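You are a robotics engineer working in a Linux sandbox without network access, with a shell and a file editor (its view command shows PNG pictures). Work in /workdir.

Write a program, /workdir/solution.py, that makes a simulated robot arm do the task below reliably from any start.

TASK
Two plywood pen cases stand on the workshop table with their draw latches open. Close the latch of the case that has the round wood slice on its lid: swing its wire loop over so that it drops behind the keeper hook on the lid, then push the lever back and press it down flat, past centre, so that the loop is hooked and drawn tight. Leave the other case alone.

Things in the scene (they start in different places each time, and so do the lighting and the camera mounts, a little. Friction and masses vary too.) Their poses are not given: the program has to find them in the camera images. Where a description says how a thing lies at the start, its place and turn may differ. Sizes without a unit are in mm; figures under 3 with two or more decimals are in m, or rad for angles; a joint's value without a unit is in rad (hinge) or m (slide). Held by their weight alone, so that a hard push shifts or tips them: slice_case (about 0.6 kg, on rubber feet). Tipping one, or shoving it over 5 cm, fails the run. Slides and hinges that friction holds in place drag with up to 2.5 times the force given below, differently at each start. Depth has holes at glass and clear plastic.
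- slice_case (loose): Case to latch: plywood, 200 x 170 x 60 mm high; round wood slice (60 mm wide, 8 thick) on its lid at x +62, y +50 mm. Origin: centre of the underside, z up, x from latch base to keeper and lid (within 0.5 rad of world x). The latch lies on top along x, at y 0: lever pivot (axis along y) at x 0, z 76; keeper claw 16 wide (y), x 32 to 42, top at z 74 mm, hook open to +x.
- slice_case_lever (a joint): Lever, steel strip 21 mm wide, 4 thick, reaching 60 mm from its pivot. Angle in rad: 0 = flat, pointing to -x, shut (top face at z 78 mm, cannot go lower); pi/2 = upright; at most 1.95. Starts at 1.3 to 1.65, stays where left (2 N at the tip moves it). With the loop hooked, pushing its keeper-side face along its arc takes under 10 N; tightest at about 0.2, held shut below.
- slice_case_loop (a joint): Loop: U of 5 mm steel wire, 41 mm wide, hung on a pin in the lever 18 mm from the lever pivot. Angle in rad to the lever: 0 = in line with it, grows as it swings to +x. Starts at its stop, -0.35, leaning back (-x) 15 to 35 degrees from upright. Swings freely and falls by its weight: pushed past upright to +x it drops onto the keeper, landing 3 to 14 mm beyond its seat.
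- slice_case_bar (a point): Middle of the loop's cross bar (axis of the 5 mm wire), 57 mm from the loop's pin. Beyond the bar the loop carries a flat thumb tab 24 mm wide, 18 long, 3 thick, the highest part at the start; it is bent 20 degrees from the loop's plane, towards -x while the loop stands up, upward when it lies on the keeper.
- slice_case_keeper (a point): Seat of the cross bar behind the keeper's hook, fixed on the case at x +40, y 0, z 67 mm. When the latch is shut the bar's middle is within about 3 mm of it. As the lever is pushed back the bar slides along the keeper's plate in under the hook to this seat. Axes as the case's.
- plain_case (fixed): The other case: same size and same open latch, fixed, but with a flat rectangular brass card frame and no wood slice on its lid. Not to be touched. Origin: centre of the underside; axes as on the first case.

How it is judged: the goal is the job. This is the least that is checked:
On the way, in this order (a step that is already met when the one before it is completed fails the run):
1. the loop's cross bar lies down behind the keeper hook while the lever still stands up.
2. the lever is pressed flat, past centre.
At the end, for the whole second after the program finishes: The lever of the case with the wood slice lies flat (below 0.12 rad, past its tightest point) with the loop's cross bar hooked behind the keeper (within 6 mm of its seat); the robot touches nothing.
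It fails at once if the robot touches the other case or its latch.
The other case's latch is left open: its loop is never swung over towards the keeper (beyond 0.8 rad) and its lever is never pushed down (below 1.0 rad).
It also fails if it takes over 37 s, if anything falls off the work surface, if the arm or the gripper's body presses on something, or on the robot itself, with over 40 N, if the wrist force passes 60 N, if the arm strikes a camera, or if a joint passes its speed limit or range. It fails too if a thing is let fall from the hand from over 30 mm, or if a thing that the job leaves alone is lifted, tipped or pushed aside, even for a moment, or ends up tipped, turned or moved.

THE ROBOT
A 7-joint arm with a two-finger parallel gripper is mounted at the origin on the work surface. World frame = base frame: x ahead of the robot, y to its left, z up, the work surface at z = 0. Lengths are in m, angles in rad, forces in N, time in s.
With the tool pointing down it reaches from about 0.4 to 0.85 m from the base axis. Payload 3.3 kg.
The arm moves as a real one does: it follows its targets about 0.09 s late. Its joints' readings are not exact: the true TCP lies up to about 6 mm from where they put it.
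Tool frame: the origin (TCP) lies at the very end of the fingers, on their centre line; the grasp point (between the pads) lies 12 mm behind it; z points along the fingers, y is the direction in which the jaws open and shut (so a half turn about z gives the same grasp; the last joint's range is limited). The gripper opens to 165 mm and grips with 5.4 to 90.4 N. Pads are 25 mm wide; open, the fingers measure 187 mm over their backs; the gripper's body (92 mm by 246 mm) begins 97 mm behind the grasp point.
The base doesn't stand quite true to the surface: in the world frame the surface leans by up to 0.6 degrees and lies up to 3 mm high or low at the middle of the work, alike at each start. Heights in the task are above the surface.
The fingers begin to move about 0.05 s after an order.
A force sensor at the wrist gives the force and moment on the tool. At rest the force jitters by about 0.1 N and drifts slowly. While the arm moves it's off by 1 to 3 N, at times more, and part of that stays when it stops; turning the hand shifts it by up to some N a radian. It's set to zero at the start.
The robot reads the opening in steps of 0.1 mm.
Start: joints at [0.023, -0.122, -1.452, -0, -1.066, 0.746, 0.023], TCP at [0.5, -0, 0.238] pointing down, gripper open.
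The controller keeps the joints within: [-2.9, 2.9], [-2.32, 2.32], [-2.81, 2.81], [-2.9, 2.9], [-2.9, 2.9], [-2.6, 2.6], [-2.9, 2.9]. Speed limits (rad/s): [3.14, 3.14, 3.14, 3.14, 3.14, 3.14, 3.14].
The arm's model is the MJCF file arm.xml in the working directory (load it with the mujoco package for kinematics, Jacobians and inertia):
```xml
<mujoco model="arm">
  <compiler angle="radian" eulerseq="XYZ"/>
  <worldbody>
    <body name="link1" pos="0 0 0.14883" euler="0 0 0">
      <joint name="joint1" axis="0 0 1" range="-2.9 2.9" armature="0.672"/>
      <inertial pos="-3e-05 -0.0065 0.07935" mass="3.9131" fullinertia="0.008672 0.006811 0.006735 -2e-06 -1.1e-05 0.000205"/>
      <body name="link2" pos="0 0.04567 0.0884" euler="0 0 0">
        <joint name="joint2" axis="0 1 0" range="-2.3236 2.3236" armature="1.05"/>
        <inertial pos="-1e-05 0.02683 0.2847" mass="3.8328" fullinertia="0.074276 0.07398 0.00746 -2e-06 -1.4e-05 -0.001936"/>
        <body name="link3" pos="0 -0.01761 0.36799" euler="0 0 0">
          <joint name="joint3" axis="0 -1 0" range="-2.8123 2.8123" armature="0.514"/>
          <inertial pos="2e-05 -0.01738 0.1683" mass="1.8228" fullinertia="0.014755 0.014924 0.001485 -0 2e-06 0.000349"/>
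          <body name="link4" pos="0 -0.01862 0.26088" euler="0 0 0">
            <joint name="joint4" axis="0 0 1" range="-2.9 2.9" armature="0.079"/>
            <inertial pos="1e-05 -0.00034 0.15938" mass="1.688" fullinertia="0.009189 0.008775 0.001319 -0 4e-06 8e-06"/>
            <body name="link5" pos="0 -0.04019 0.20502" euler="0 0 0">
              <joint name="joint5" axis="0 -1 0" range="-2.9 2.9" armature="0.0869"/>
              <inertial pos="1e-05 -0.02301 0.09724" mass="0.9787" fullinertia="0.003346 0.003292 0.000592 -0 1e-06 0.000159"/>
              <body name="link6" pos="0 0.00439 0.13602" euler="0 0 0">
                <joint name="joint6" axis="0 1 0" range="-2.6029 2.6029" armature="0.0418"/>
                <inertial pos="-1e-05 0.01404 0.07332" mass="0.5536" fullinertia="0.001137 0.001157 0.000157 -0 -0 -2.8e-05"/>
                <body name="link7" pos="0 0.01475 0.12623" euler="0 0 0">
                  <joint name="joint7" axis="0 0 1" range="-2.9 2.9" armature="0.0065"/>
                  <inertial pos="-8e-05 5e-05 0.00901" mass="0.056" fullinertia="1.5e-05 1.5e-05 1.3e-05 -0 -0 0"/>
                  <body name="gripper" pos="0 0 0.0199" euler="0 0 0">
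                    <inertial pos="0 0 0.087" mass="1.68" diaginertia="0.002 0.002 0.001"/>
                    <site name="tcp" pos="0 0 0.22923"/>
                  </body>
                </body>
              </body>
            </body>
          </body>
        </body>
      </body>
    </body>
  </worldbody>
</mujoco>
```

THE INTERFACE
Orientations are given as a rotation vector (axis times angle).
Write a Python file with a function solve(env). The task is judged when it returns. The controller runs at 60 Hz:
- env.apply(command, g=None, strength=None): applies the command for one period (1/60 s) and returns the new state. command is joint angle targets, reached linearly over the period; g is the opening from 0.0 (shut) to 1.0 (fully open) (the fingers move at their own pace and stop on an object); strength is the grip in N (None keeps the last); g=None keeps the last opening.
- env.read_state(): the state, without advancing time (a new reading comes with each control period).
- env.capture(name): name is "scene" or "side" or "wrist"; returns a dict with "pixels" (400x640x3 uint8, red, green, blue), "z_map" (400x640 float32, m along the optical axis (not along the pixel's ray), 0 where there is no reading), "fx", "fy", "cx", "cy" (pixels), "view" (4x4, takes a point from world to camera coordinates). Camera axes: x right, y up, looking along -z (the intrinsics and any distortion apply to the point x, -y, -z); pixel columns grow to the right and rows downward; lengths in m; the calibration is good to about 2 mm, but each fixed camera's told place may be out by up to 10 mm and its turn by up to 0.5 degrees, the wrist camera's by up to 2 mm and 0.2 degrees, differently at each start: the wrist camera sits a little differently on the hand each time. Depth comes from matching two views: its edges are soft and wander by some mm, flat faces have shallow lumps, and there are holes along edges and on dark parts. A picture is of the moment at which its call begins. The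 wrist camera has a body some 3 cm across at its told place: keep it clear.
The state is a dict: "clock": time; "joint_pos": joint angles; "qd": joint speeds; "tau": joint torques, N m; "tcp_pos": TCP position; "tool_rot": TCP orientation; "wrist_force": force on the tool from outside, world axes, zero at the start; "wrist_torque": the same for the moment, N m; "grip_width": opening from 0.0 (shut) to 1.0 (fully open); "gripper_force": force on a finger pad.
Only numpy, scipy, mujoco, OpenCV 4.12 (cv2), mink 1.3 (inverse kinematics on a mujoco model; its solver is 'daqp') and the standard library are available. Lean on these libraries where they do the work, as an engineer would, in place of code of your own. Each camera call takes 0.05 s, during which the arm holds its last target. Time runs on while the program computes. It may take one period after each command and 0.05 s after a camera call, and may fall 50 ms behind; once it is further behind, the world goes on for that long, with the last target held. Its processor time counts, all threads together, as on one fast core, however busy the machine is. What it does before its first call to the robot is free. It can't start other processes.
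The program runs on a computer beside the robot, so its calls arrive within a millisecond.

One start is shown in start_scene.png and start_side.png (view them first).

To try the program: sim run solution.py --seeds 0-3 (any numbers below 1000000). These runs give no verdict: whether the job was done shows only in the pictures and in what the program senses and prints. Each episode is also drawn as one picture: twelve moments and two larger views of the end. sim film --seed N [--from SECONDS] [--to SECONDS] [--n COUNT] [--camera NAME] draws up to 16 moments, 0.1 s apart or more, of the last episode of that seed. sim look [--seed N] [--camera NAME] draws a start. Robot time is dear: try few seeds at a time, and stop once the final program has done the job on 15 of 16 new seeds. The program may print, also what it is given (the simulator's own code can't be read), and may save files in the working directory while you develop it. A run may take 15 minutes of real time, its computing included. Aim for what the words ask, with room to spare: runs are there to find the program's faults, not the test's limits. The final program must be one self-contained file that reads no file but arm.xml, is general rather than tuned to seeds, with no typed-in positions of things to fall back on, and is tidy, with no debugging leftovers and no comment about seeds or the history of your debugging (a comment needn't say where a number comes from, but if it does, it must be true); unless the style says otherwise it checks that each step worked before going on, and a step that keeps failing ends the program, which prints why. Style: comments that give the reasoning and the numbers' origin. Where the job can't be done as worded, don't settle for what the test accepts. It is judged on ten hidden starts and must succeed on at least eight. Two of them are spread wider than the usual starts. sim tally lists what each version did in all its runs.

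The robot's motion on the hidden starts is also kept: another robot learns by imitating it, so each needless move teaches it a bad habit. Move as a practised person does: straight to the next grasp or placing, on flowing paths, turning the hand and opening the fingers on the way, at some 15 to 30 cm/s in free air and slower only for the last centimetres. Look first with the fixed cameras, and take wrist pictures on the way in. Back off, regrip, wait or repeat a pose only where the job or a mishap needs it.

View /workdir/start_scene.png

View /workdir/start_side.png

```bash
cd /workdir; ls -la; cat arm.xml | head -50; sim --help; sim run --help; sim look --help; sim film --help; nproc
```

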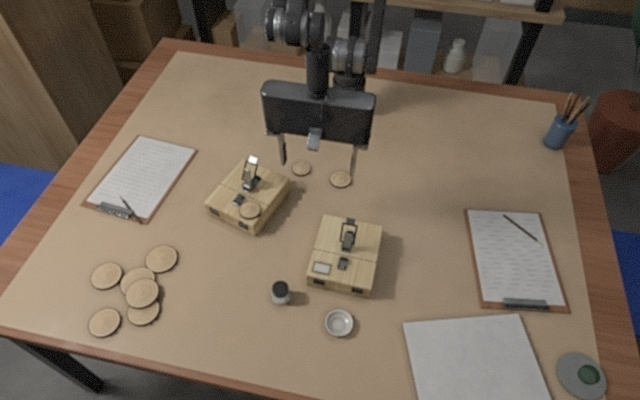

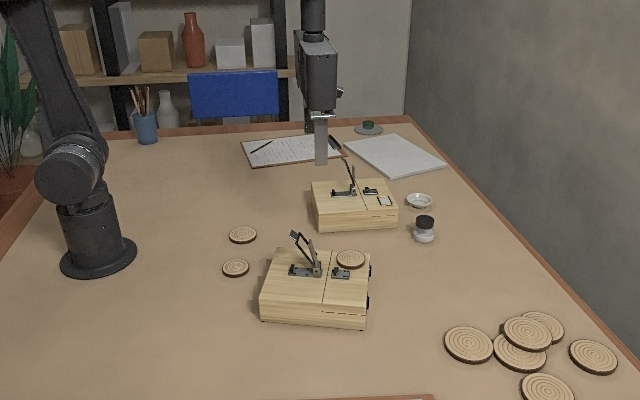

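```text
total 708
drwxr-xr-x  3 agent agent   4096 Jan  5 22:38 .
drwxr-xr-x 23 root  root    4096 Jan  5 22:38 ..
-rw-r--r--  1 agent agent   2413 Jan  1  1970 arm.xml
drwxr-xr-x  2 agent agent   4096 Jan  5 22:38 pics
-rw-r--r--  1 agent agent 362242 Jan  1  1970 start_scene.png
-rw-r--r--  1 agent agent 340814 Jan  1  1970 start_side.png
<mujoco model="arm">
  <compiler angle="radian" eulerseq="XYZ"/>
  <worldbody>
    <body name="link1" pos="0 0 0.14883" euler="0 0 0">
      <joint name="joint1" axis="0 0 1" range="-2.9 2.9" armature="0.672"/>
      <inertial pos="-3e-05 -0.0065 0.07935" mass="3.9131" fullinertia="0.008672 0.006811 0.006735 -2e-06 -1.1e-05 0.000205"/>
      <body name="link2" pos="0 0.04567 0.0884" euler="0 0 0">
        <joint name="joint2" axis="0 1 0" range="-2.3236 2.3236" armature="1.05"/>
        <inertial pos="-1e-05 0.02683 0.2847" mass="3.8328" fullinertia="0.074276 0.07398 0.00746 -2e-06 -1.4e-05 -0.001936"/>
        <body name="link3" pos="0 -0.01761 0.36799" euler="0 0 0">
          <joint name="joint3" axis="0 -1 0" range="-2.8123 2.8123" armature="0.514"/>
          <inertial pos="2e-05 -0.01738 0.1683" mass="1.8228" fullinertia="0.014755 0.014924 0.001485 -0 2e-06 0.000349"/>
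          <body name="link4" pos="0 -0.01862 0.26088" euler="0 0 0">
            <joint name="joint4" axis="0 0 1" range="-2.9 2.9" armature="0.079"/>
            <inertial pos="1e-05 -0.00034 0.15938" mass="1.688" fullinertia="0.009189 0.008775 0.001319 -0 4e-06 8e-06"/>
            <body name="link5" pos="0 -0.04019 0.20502" euler="0 0 0">
              <joint name="joint5" axis="0 -1 0" range="-2.9 2.9" armature="0.0869"/>
              <inertial pos="1e-05 -0.02301 0.09724" mass="0.9787" fullinertia="0.003346 0.003292 0.000592 -0 1e-06 0.000159"/>
              <body name="link6" pos="0 0.00439 0.13602" euler="0 0 0">
                <joint name="joint6" axis="0 1 0" range="-2.6029 2.6029" armature="0.0418"/>
                <inertial pos="-1e-05 0.01404 0.07332" mass="0.5536" fullinertia="0.001137 0.001157 0.000157 -0 -0 -2.8e-05"/>
                <body name="link7" pos="0 0.01475 0.12623" euler="0 0 0">
                  <joint name="joint7" axis="0 0 1" range="-2.9 2.9" armature="0.0065"/>
                  <inertial pos="-8e-05 5e-05 0.00901" mass="0.056" fullinertia="1.5e-05 1.5e-05 1.3e-05 -0 -0 0"/>
                  <body name="gripper" pos="0 0 0.0199" euler="0 0 0">
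                    <inertial pos="0 0 0.087" mass="1.68" diaginertia="0.002 0.002 0.001"/>
                    <site name="tcp" pos="0 0 0.22923"/>
                  </body>
                </body>
              </body>
            </body>
          </body>
        </body>
      </body>
    </body>
  </worldbody>
</mujoco>usage: sim [-h] {run,look,film,tally} ...

positional arguments:
  {run,look,film,tally}

options:
  -h, --help            show this help message and exit
usage: sim run [-h] [--seeds SEEDS] [--film] program

positional arguments:
  program

options:
  -h, --help     show this help message and exit
  --seeds SEEDS
  --film
usage: sim look [-h] [--seed SEED] [--camera CAMERA]

options:
  -h, --help       show this help message and exit
  --seed SEED
  --camera CAMERA
usage: sim film [-h] [--seed SEED] [--from START] [--to STOP] [--n N]
                [--camera CAMERA]

options:
  -h, --help       show this help message and exit
  --seed SEED
  --from START
  --to STOP
  --n N
  --camera CAMERA
4
```

```bash
cd /workdir; mkdir -p dev data; cat > dev/probe.py <<'E'
import numpy as np, pickle, time, os
def solve(env):
    d={n:env.capture(n) for n in ("scene","side","wrist")}
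    d['state']=env.read_state()
    k=len([f for f in os.listdir('data') if f.startswith('s')])
    pickle.dump(d,open('data/s%s.pkl'%abs(hash(d['scene']['view'].tobytes())%100000),'wb'))
    np.set_printoptions(precision=4,suppress=True)
    print(d['state'])
    for n in ("scene","side","wrist"):
        c=d[n]; print(n,{k:v for k,v in c.items() if k not in('pixels','z_map','view')}); print(np.linalg.inv(c['view']))
E
time sim run dev/probe.py --seeds 0-1; ls data pics; sim look --seed 0 --camera wrist
```

```text
seed 0: ran (1.45 s)
  peaks (forces smoothed over 0.04 s; joint_speed as a share of its limit): {'wrist_N': 0.01, 'joint_speed': 0.0}
  printed:
    {'clock': 0.15, 'joint_pos': array([ 0.0214, -0.1201, -1.452 ,  0.    , -1.0671,  0.7483,  0.0233]), 'qd': array([-0.0018,  0.0004,  0.0011, -0.0002,  0.0023,  0.0027, -0.001 ]), 'tau': array([  0.1088, -22.4246,  30.8679,  -1.4646,   2.5137,  -0.0484,
            -0.0808]), 'tcp_pos': array([ 0.4985, -0.0009,  0.2373]), 'tool_rot': array([-0.0029, -3.1359,  0.0002]), 'wrist_force': array([-0.0043,  0.0382, -0.0353]), 'wrist_torque': array([ 0.0013, -0.0048, -0.0017]), 'gripper_force': 0.0, 'grip_width': 1.0}
    scene {'fx': 439.3426008251444, 'fy': 439.3426008251444, 'cx': 320.7268303415071, 'cy': 204.22443608416575}
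    [[-0.187  -0.7777  0.6002  1.2239]
     [ 0.9824 -0.1514  0.1098  0.159 ]
     [ 0.0055  0.6102  0.7923  1.0787]
     [ 0.      0.      0.      1.    ]]
    side {'fx': 493.4388239338605, 'fy': 493.4388239338605, 'cx': 318.52874892709116, 'cy': 195.50146211990835}
    [[ 0.9926  0.0536 -0.1086  0.384 ]
     [-0.121   0.4634 -0.8778 -0.9921]
     [ 0.0032  0.8845  0.4665  0.6433]
     [ 0.      0.      0.      1.    ]]
    wrist {'fx': 293.5688277565164, 'fy': 293.5688277565164, 'cx': 316.07858336223217, 'cy': 202.97893771146894}
    [[-0.0019  0.9738  0.2275  0.5725]
     [-1.     -0.0018 -0.0007 -0.0054]
     [-0.0002 -0.2275  0.9738  0.4454]
     [ 0.      0.      0.      1.    ]]
seed 1: ran (1.45 s)
  peaks (forces smoothed over 0.04 s; joint_speed as a share of its limit): {'wrist_N': 0.01, 'joint_speed': 0.0}
  printed:
    {'clock': 0.15, 'joint_pos': array([ 0.0215, -0.1201, -1.452 ,  0.    , -1.0671,  0.7483,  0.0233]), 'qd': array([-0.0004, -0.0017, -0.001 ,  0.0015, -0.0016,  0.0007,  0.0012]), 'tau': array([  0.1126, -22.3978,  30.9593,  -1.5579,   2.5686,  -0.0483,
            -0.0137]), 'tcp_pos': array([ 0.4985, -0.0009,  0.2373]), 'tool_rot': array([-0.0029, -3.1359,  0.0002]), 'wrist_force': array([0.019 , 0.0024, 0.0021]), 'wrist_torque': array([-0.0023,  0.0035, -0.0055]), 'gripper_force': 0.0, 'grip_width': 1.0}
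    scene {'fx': 439.3426008251444, 'fy': 439.3426008251444, 'cx': 320.7268303415071, 'cy': 204.22443608416575}
    [[-0.1495 -0.7767  0.6119  1.2283]
     [ 0.9888 -0.1202  0.089   0.1386]
     [ 0.0045  0.6183  0.786   1.0366]
     [ 0.      0.      0.      1.    ]]
    side {'fx': 493.4388239338605, 'fy': 493.4388239338605, 'cx': 318.52874892709116, 'cy': 195.50146211990835}
    [[ 0.9899  0.0911 -0.1084  0.3837]
     [-0.1388  0.4729 -0.8701 -0.9781]
     [-0.028   0.8764  0.4807  0.6582]
     [ 0.      0.      0.      1.    ]]
    wrist {'fx': 293.5688277565164, 'fy': 293.5688277565164, 'cx': 316.07858336223217, 'cy': 202.97893771146894}
    [[-0.0019  0.9738  0.2275  0.5725]
     [-1.     -0.0018 -0.0007 -0.0054]
     [-0.0002 -0.2275  0.9738  0.4454]
     [ 0.      0.      0.      1.    ]]
2 run
data:
s49239.pkl
s94605.pkl

pics:
picture: /workdir/pics/look_1.png

real	0m2.489s
user	0m0.021s
sys	0m0.004s
```

```bash
cd /workdir; rm data/*; sed -i "s|abs(hash(d\['scene'\]\['view'\].tobytes())%100000)|'tmp'|; /print/d; /for n in (\"scene\",\"side\",\"wrist\"):/d" dev/probe.py; cat dev/probe.py; for s in $(seq 0 11); do sim run dev/probe.py --seeds $s >/dev/null; mv data/stmp.pkl data/s$s.pkl; done; python -c "
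import pickle,cv2,numpy as np
for n in ('scene','side','wrist'):
  im=[pickle.load(open(f'data/s{i}.pkl','rb'))[n]['pixels'][...,::-1] for i in range(12)]
  cv2.imwrite(f'pics/all_{n}.png',np.vstack([np.hstack(im[i:i+3]) for i in range(0,12,3)]))
"; ls pics; python -c "import matplotlib"
```

View /workdir/pics/all_scene.png

View /workdir/pics/all_side.png

View /workdir/pics/all_wrist.png

```text
import numpy as np, pickle, time, os
def solve(env):
    d={n:env.capture(n) for n in ("scene","side","wrist")}
    d['state']=env.read_state()
    k=len([f for f in os.listdir('data') if f.startswith('s')])
    pickle.dump(d,open('data/s%s.pkl'%'tmp','wb'))
all_scene.png
all_side.png
all_wrist.png
look_1.png
Traceback (most recent call last):
  File "<string>", line 1, in <module>
    import matplotlib
ModuleNotFoundError: No module named 'matplotlib'
```

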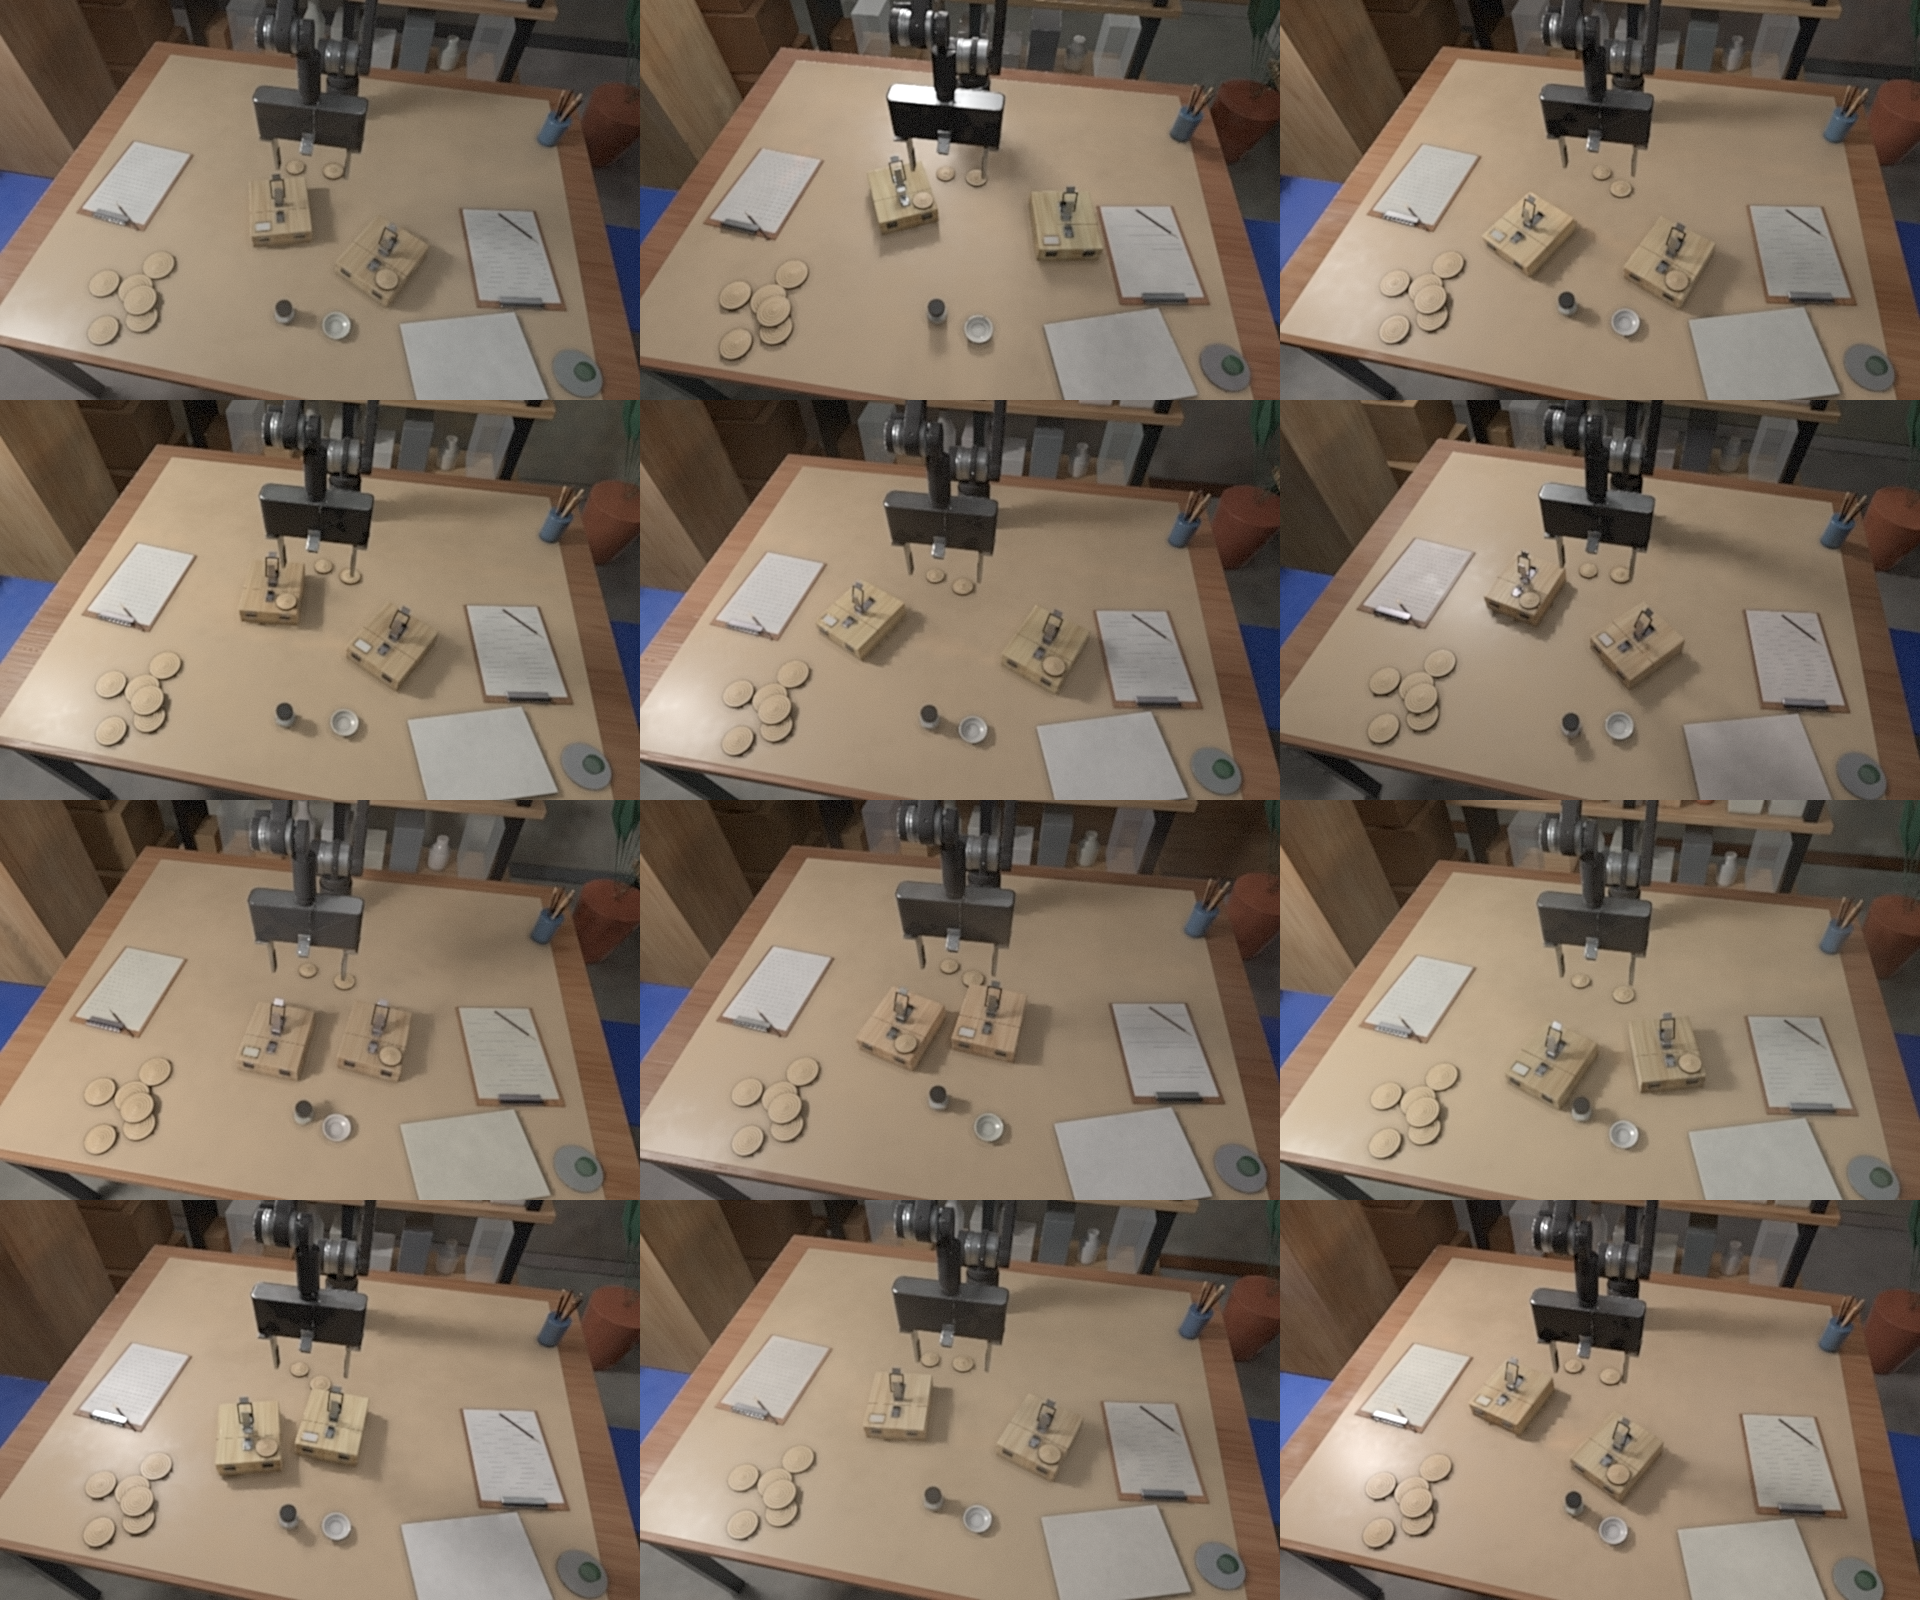

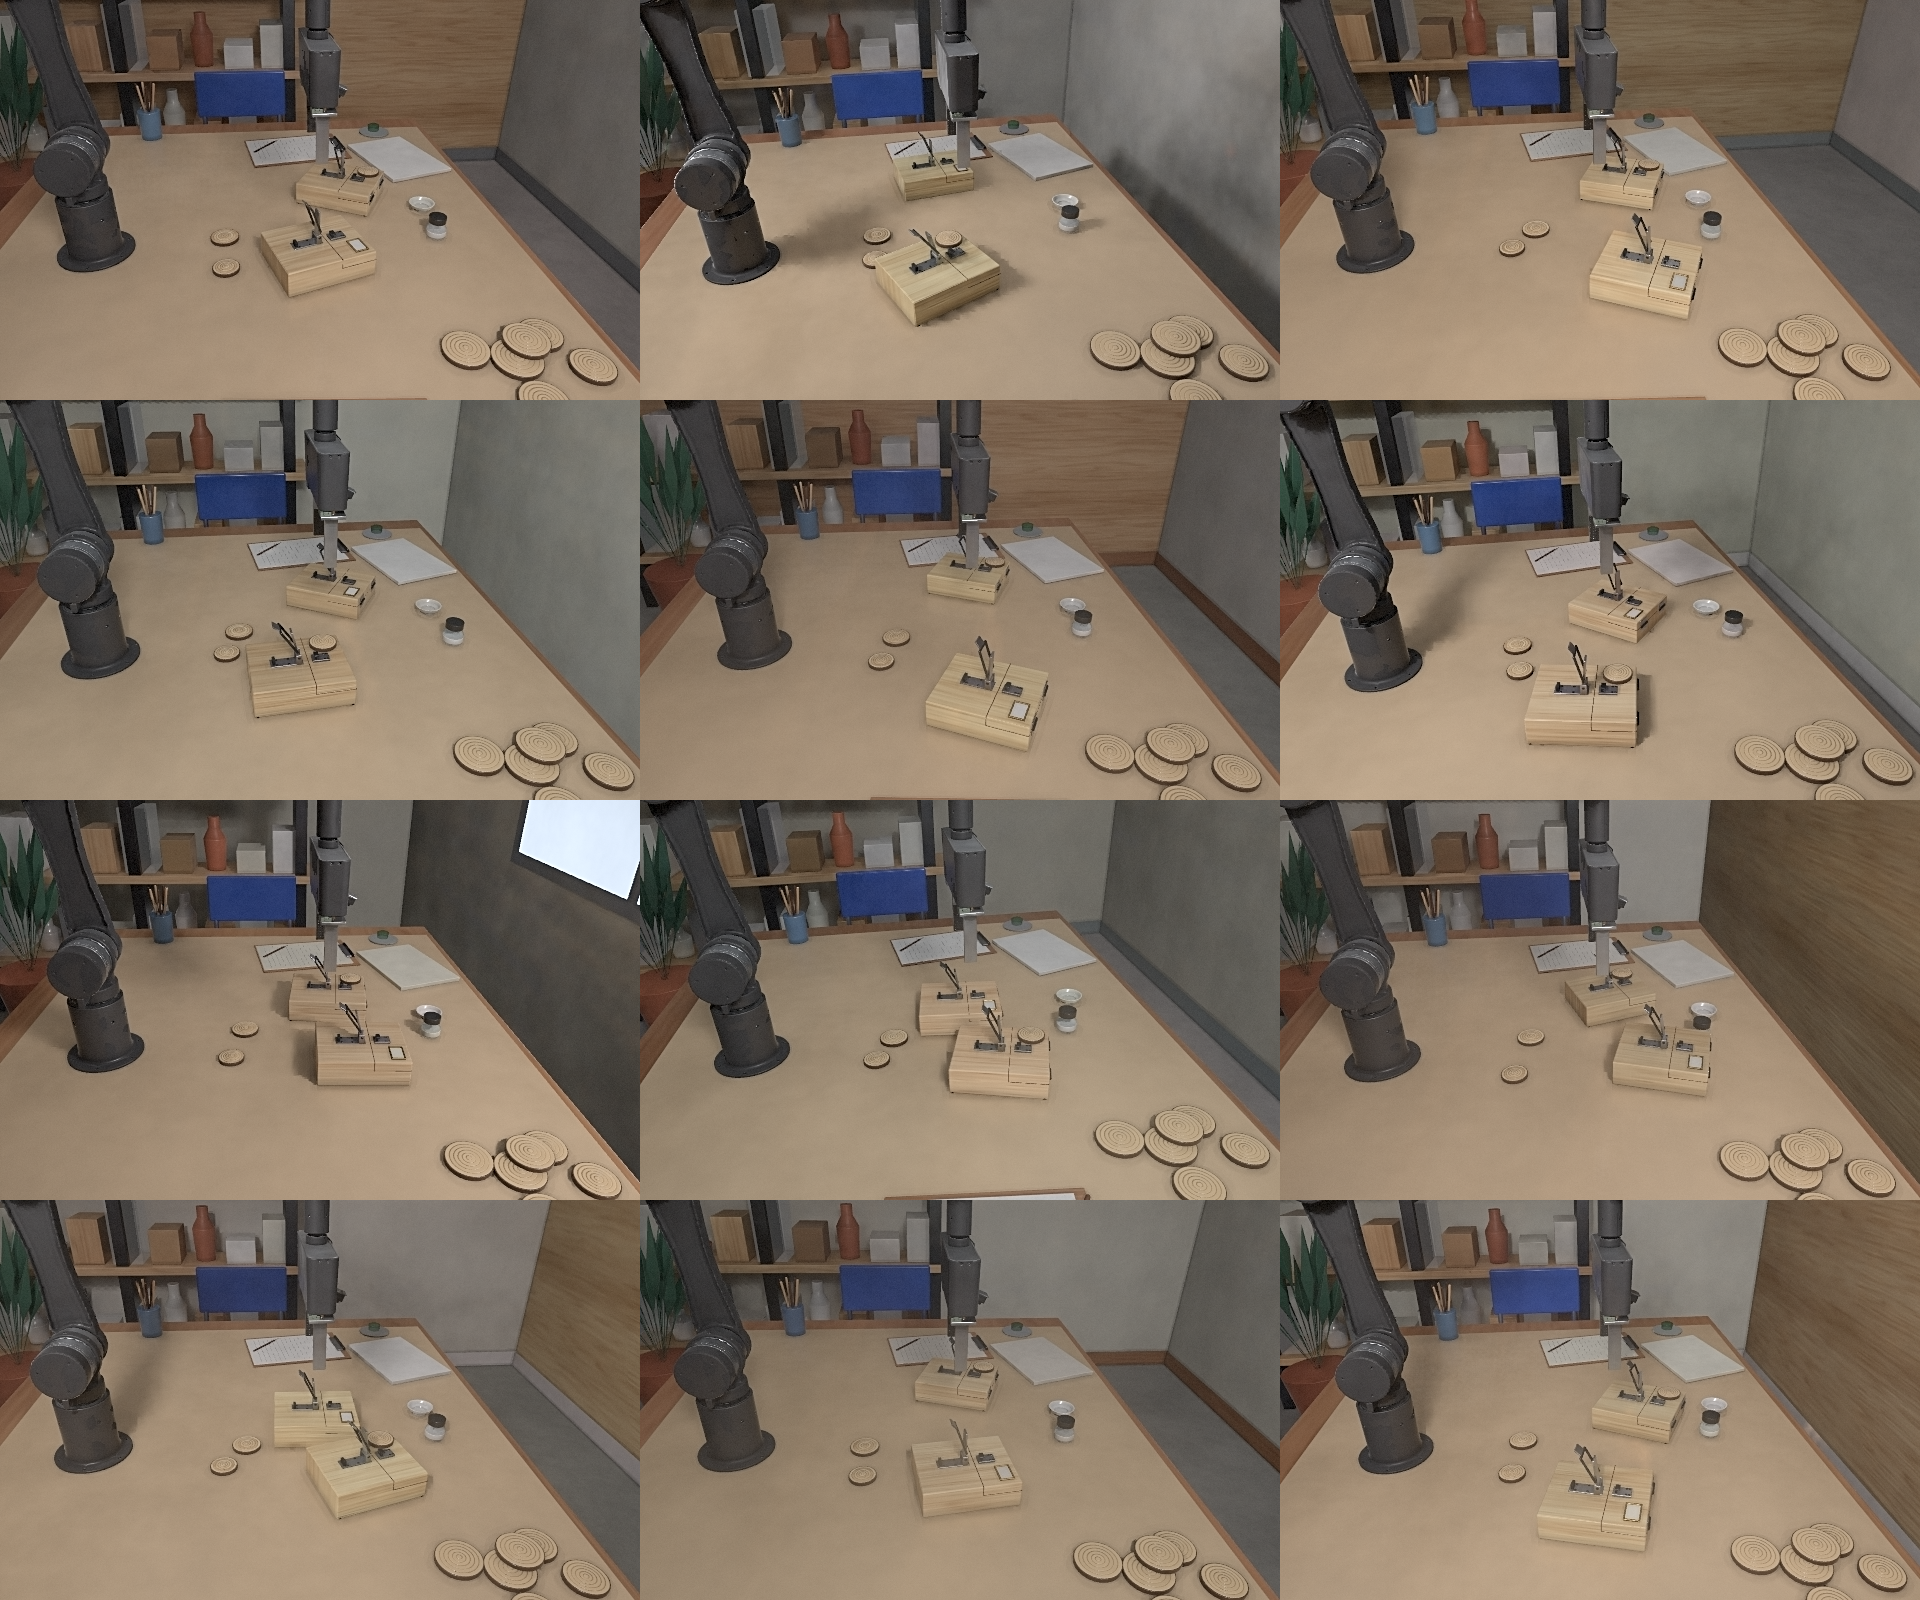

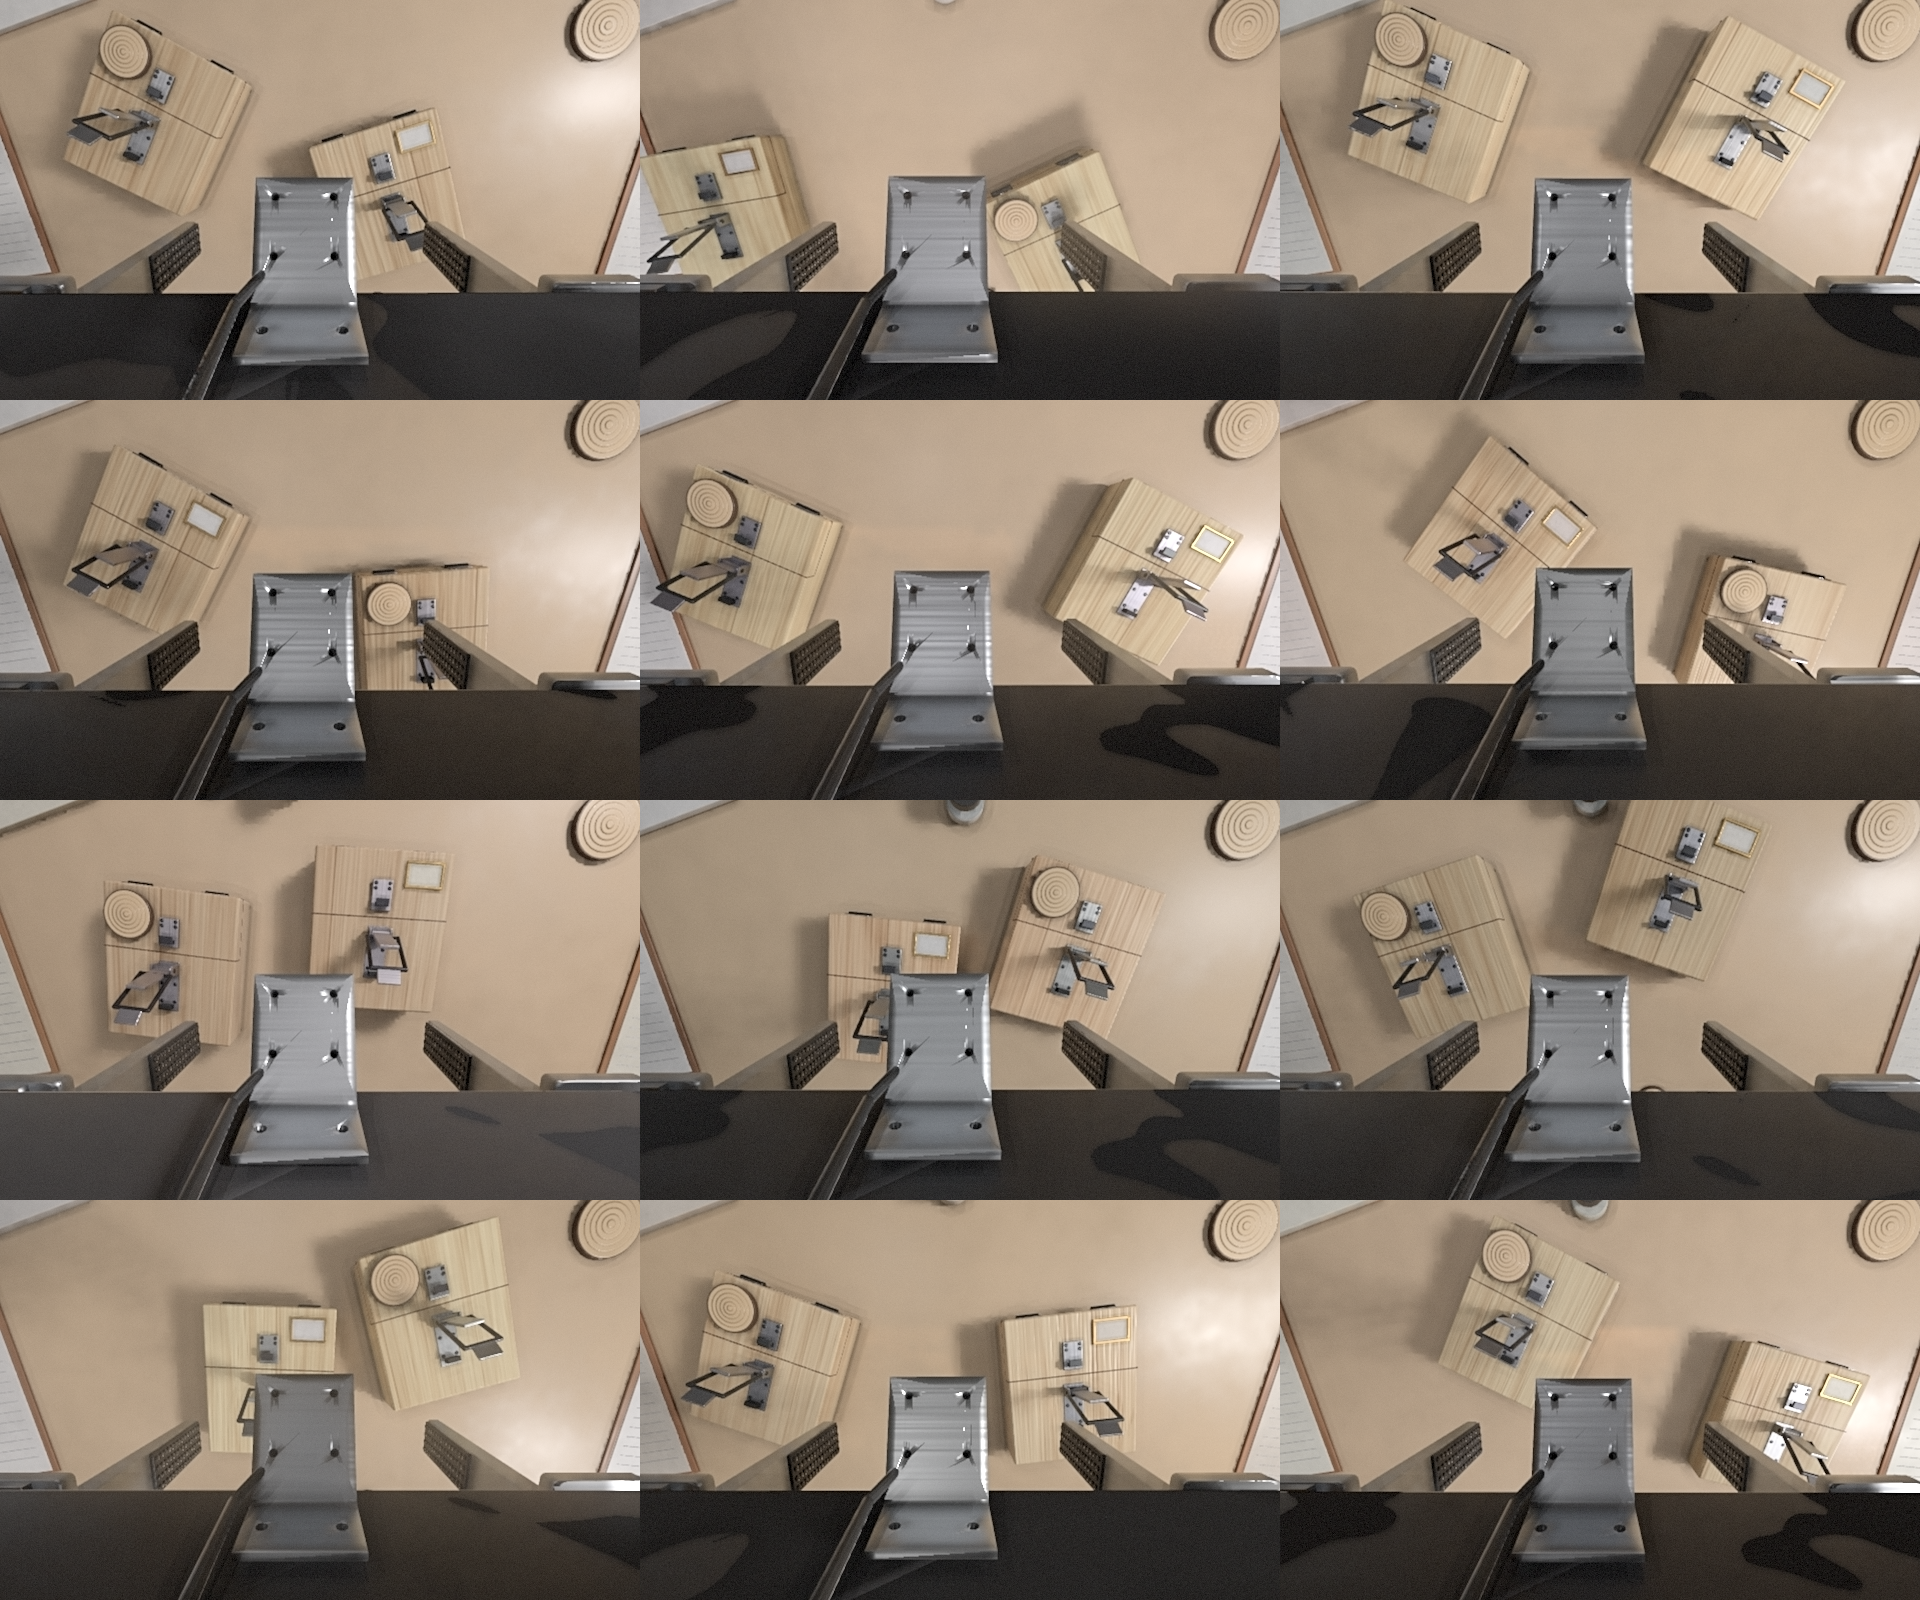

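```bash
cd /workdir; cat > dev/u.py <<'E'
import pickle,cv2,numpy as np
def load(i): return pickle.load(open(f'data/s{i}.pkl','rb'))
def cloud(c):
    z=c['z_map']; v,u=np.mgrid[:400,:640]
    p=np.stack([(u-c['cx'])/c['fx']*z,-(v-c['cy'])/c['fy']*z,-z],-1)
    T=np.linalg.inv(c['view']); return p@T[:3,:3].T+T[:3,3]
def hm(c,lo,hi):
    P=cloud(c); im=cv2.applyColorMap(np.clip((P[...,2]-lo)/(hi-lo)*255,0,255).astype('u1'),cv2.COLORMAP_TURBO); im[c['z_map']==0]=0; return im
E
cd /workdir; PYTHONPATH=dev python -c "
from u import *
d=load(7)
print(d['scene'].keys())
rows=[]
for n,(x,y) in (('scene',(190,150)),('side',(230,140)),('wrist',(330,40))):
  c=d[n]; h=200 if n=='wrist' else 160
  f=lambda im:cv2.resize(im[y:y+h,x:x+220],None,fx=3,fy=3,interpolation=cv2.INTER_CUBIC)
  rows.append(np.hstack([f(c['pixels'][...,::-1]),f(hm(c,-.01,.17)),f(hm(c,.045,.08))]))
cv2.imwrite('pics/d.png',np.vstack(rows))
c=load(5)['side'];cv2.imwrite('pics/z.png',np.hstack([cv2.resize(c['pixels'][230:310,260:360,::-1],None,fx=9,fy=9,interpolation=cv2.INTER_CUBIC),cv2.resize(hm(load(7)['wrist'],0,.4),None,fx=1.8,fy=1.8)]))
"
```

View /workdir/pics/d.png

View /workdir/pics/z.png

```text
Traceback (most recent call last):
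  File "<string>", line 2, in <module>
    from u import *
  File "/workdir/dev/u.py", line 1, in <module>
    import pickle,cv2,numpy as np
ModuleNotFoundError: No module named 'cv2'
```

```text
The path /workdir/pics/d.png does not exist. Please provide a valid path.
```

```text
The path /workdir/pics/z.png does not exist. Please provide a valid path.
```

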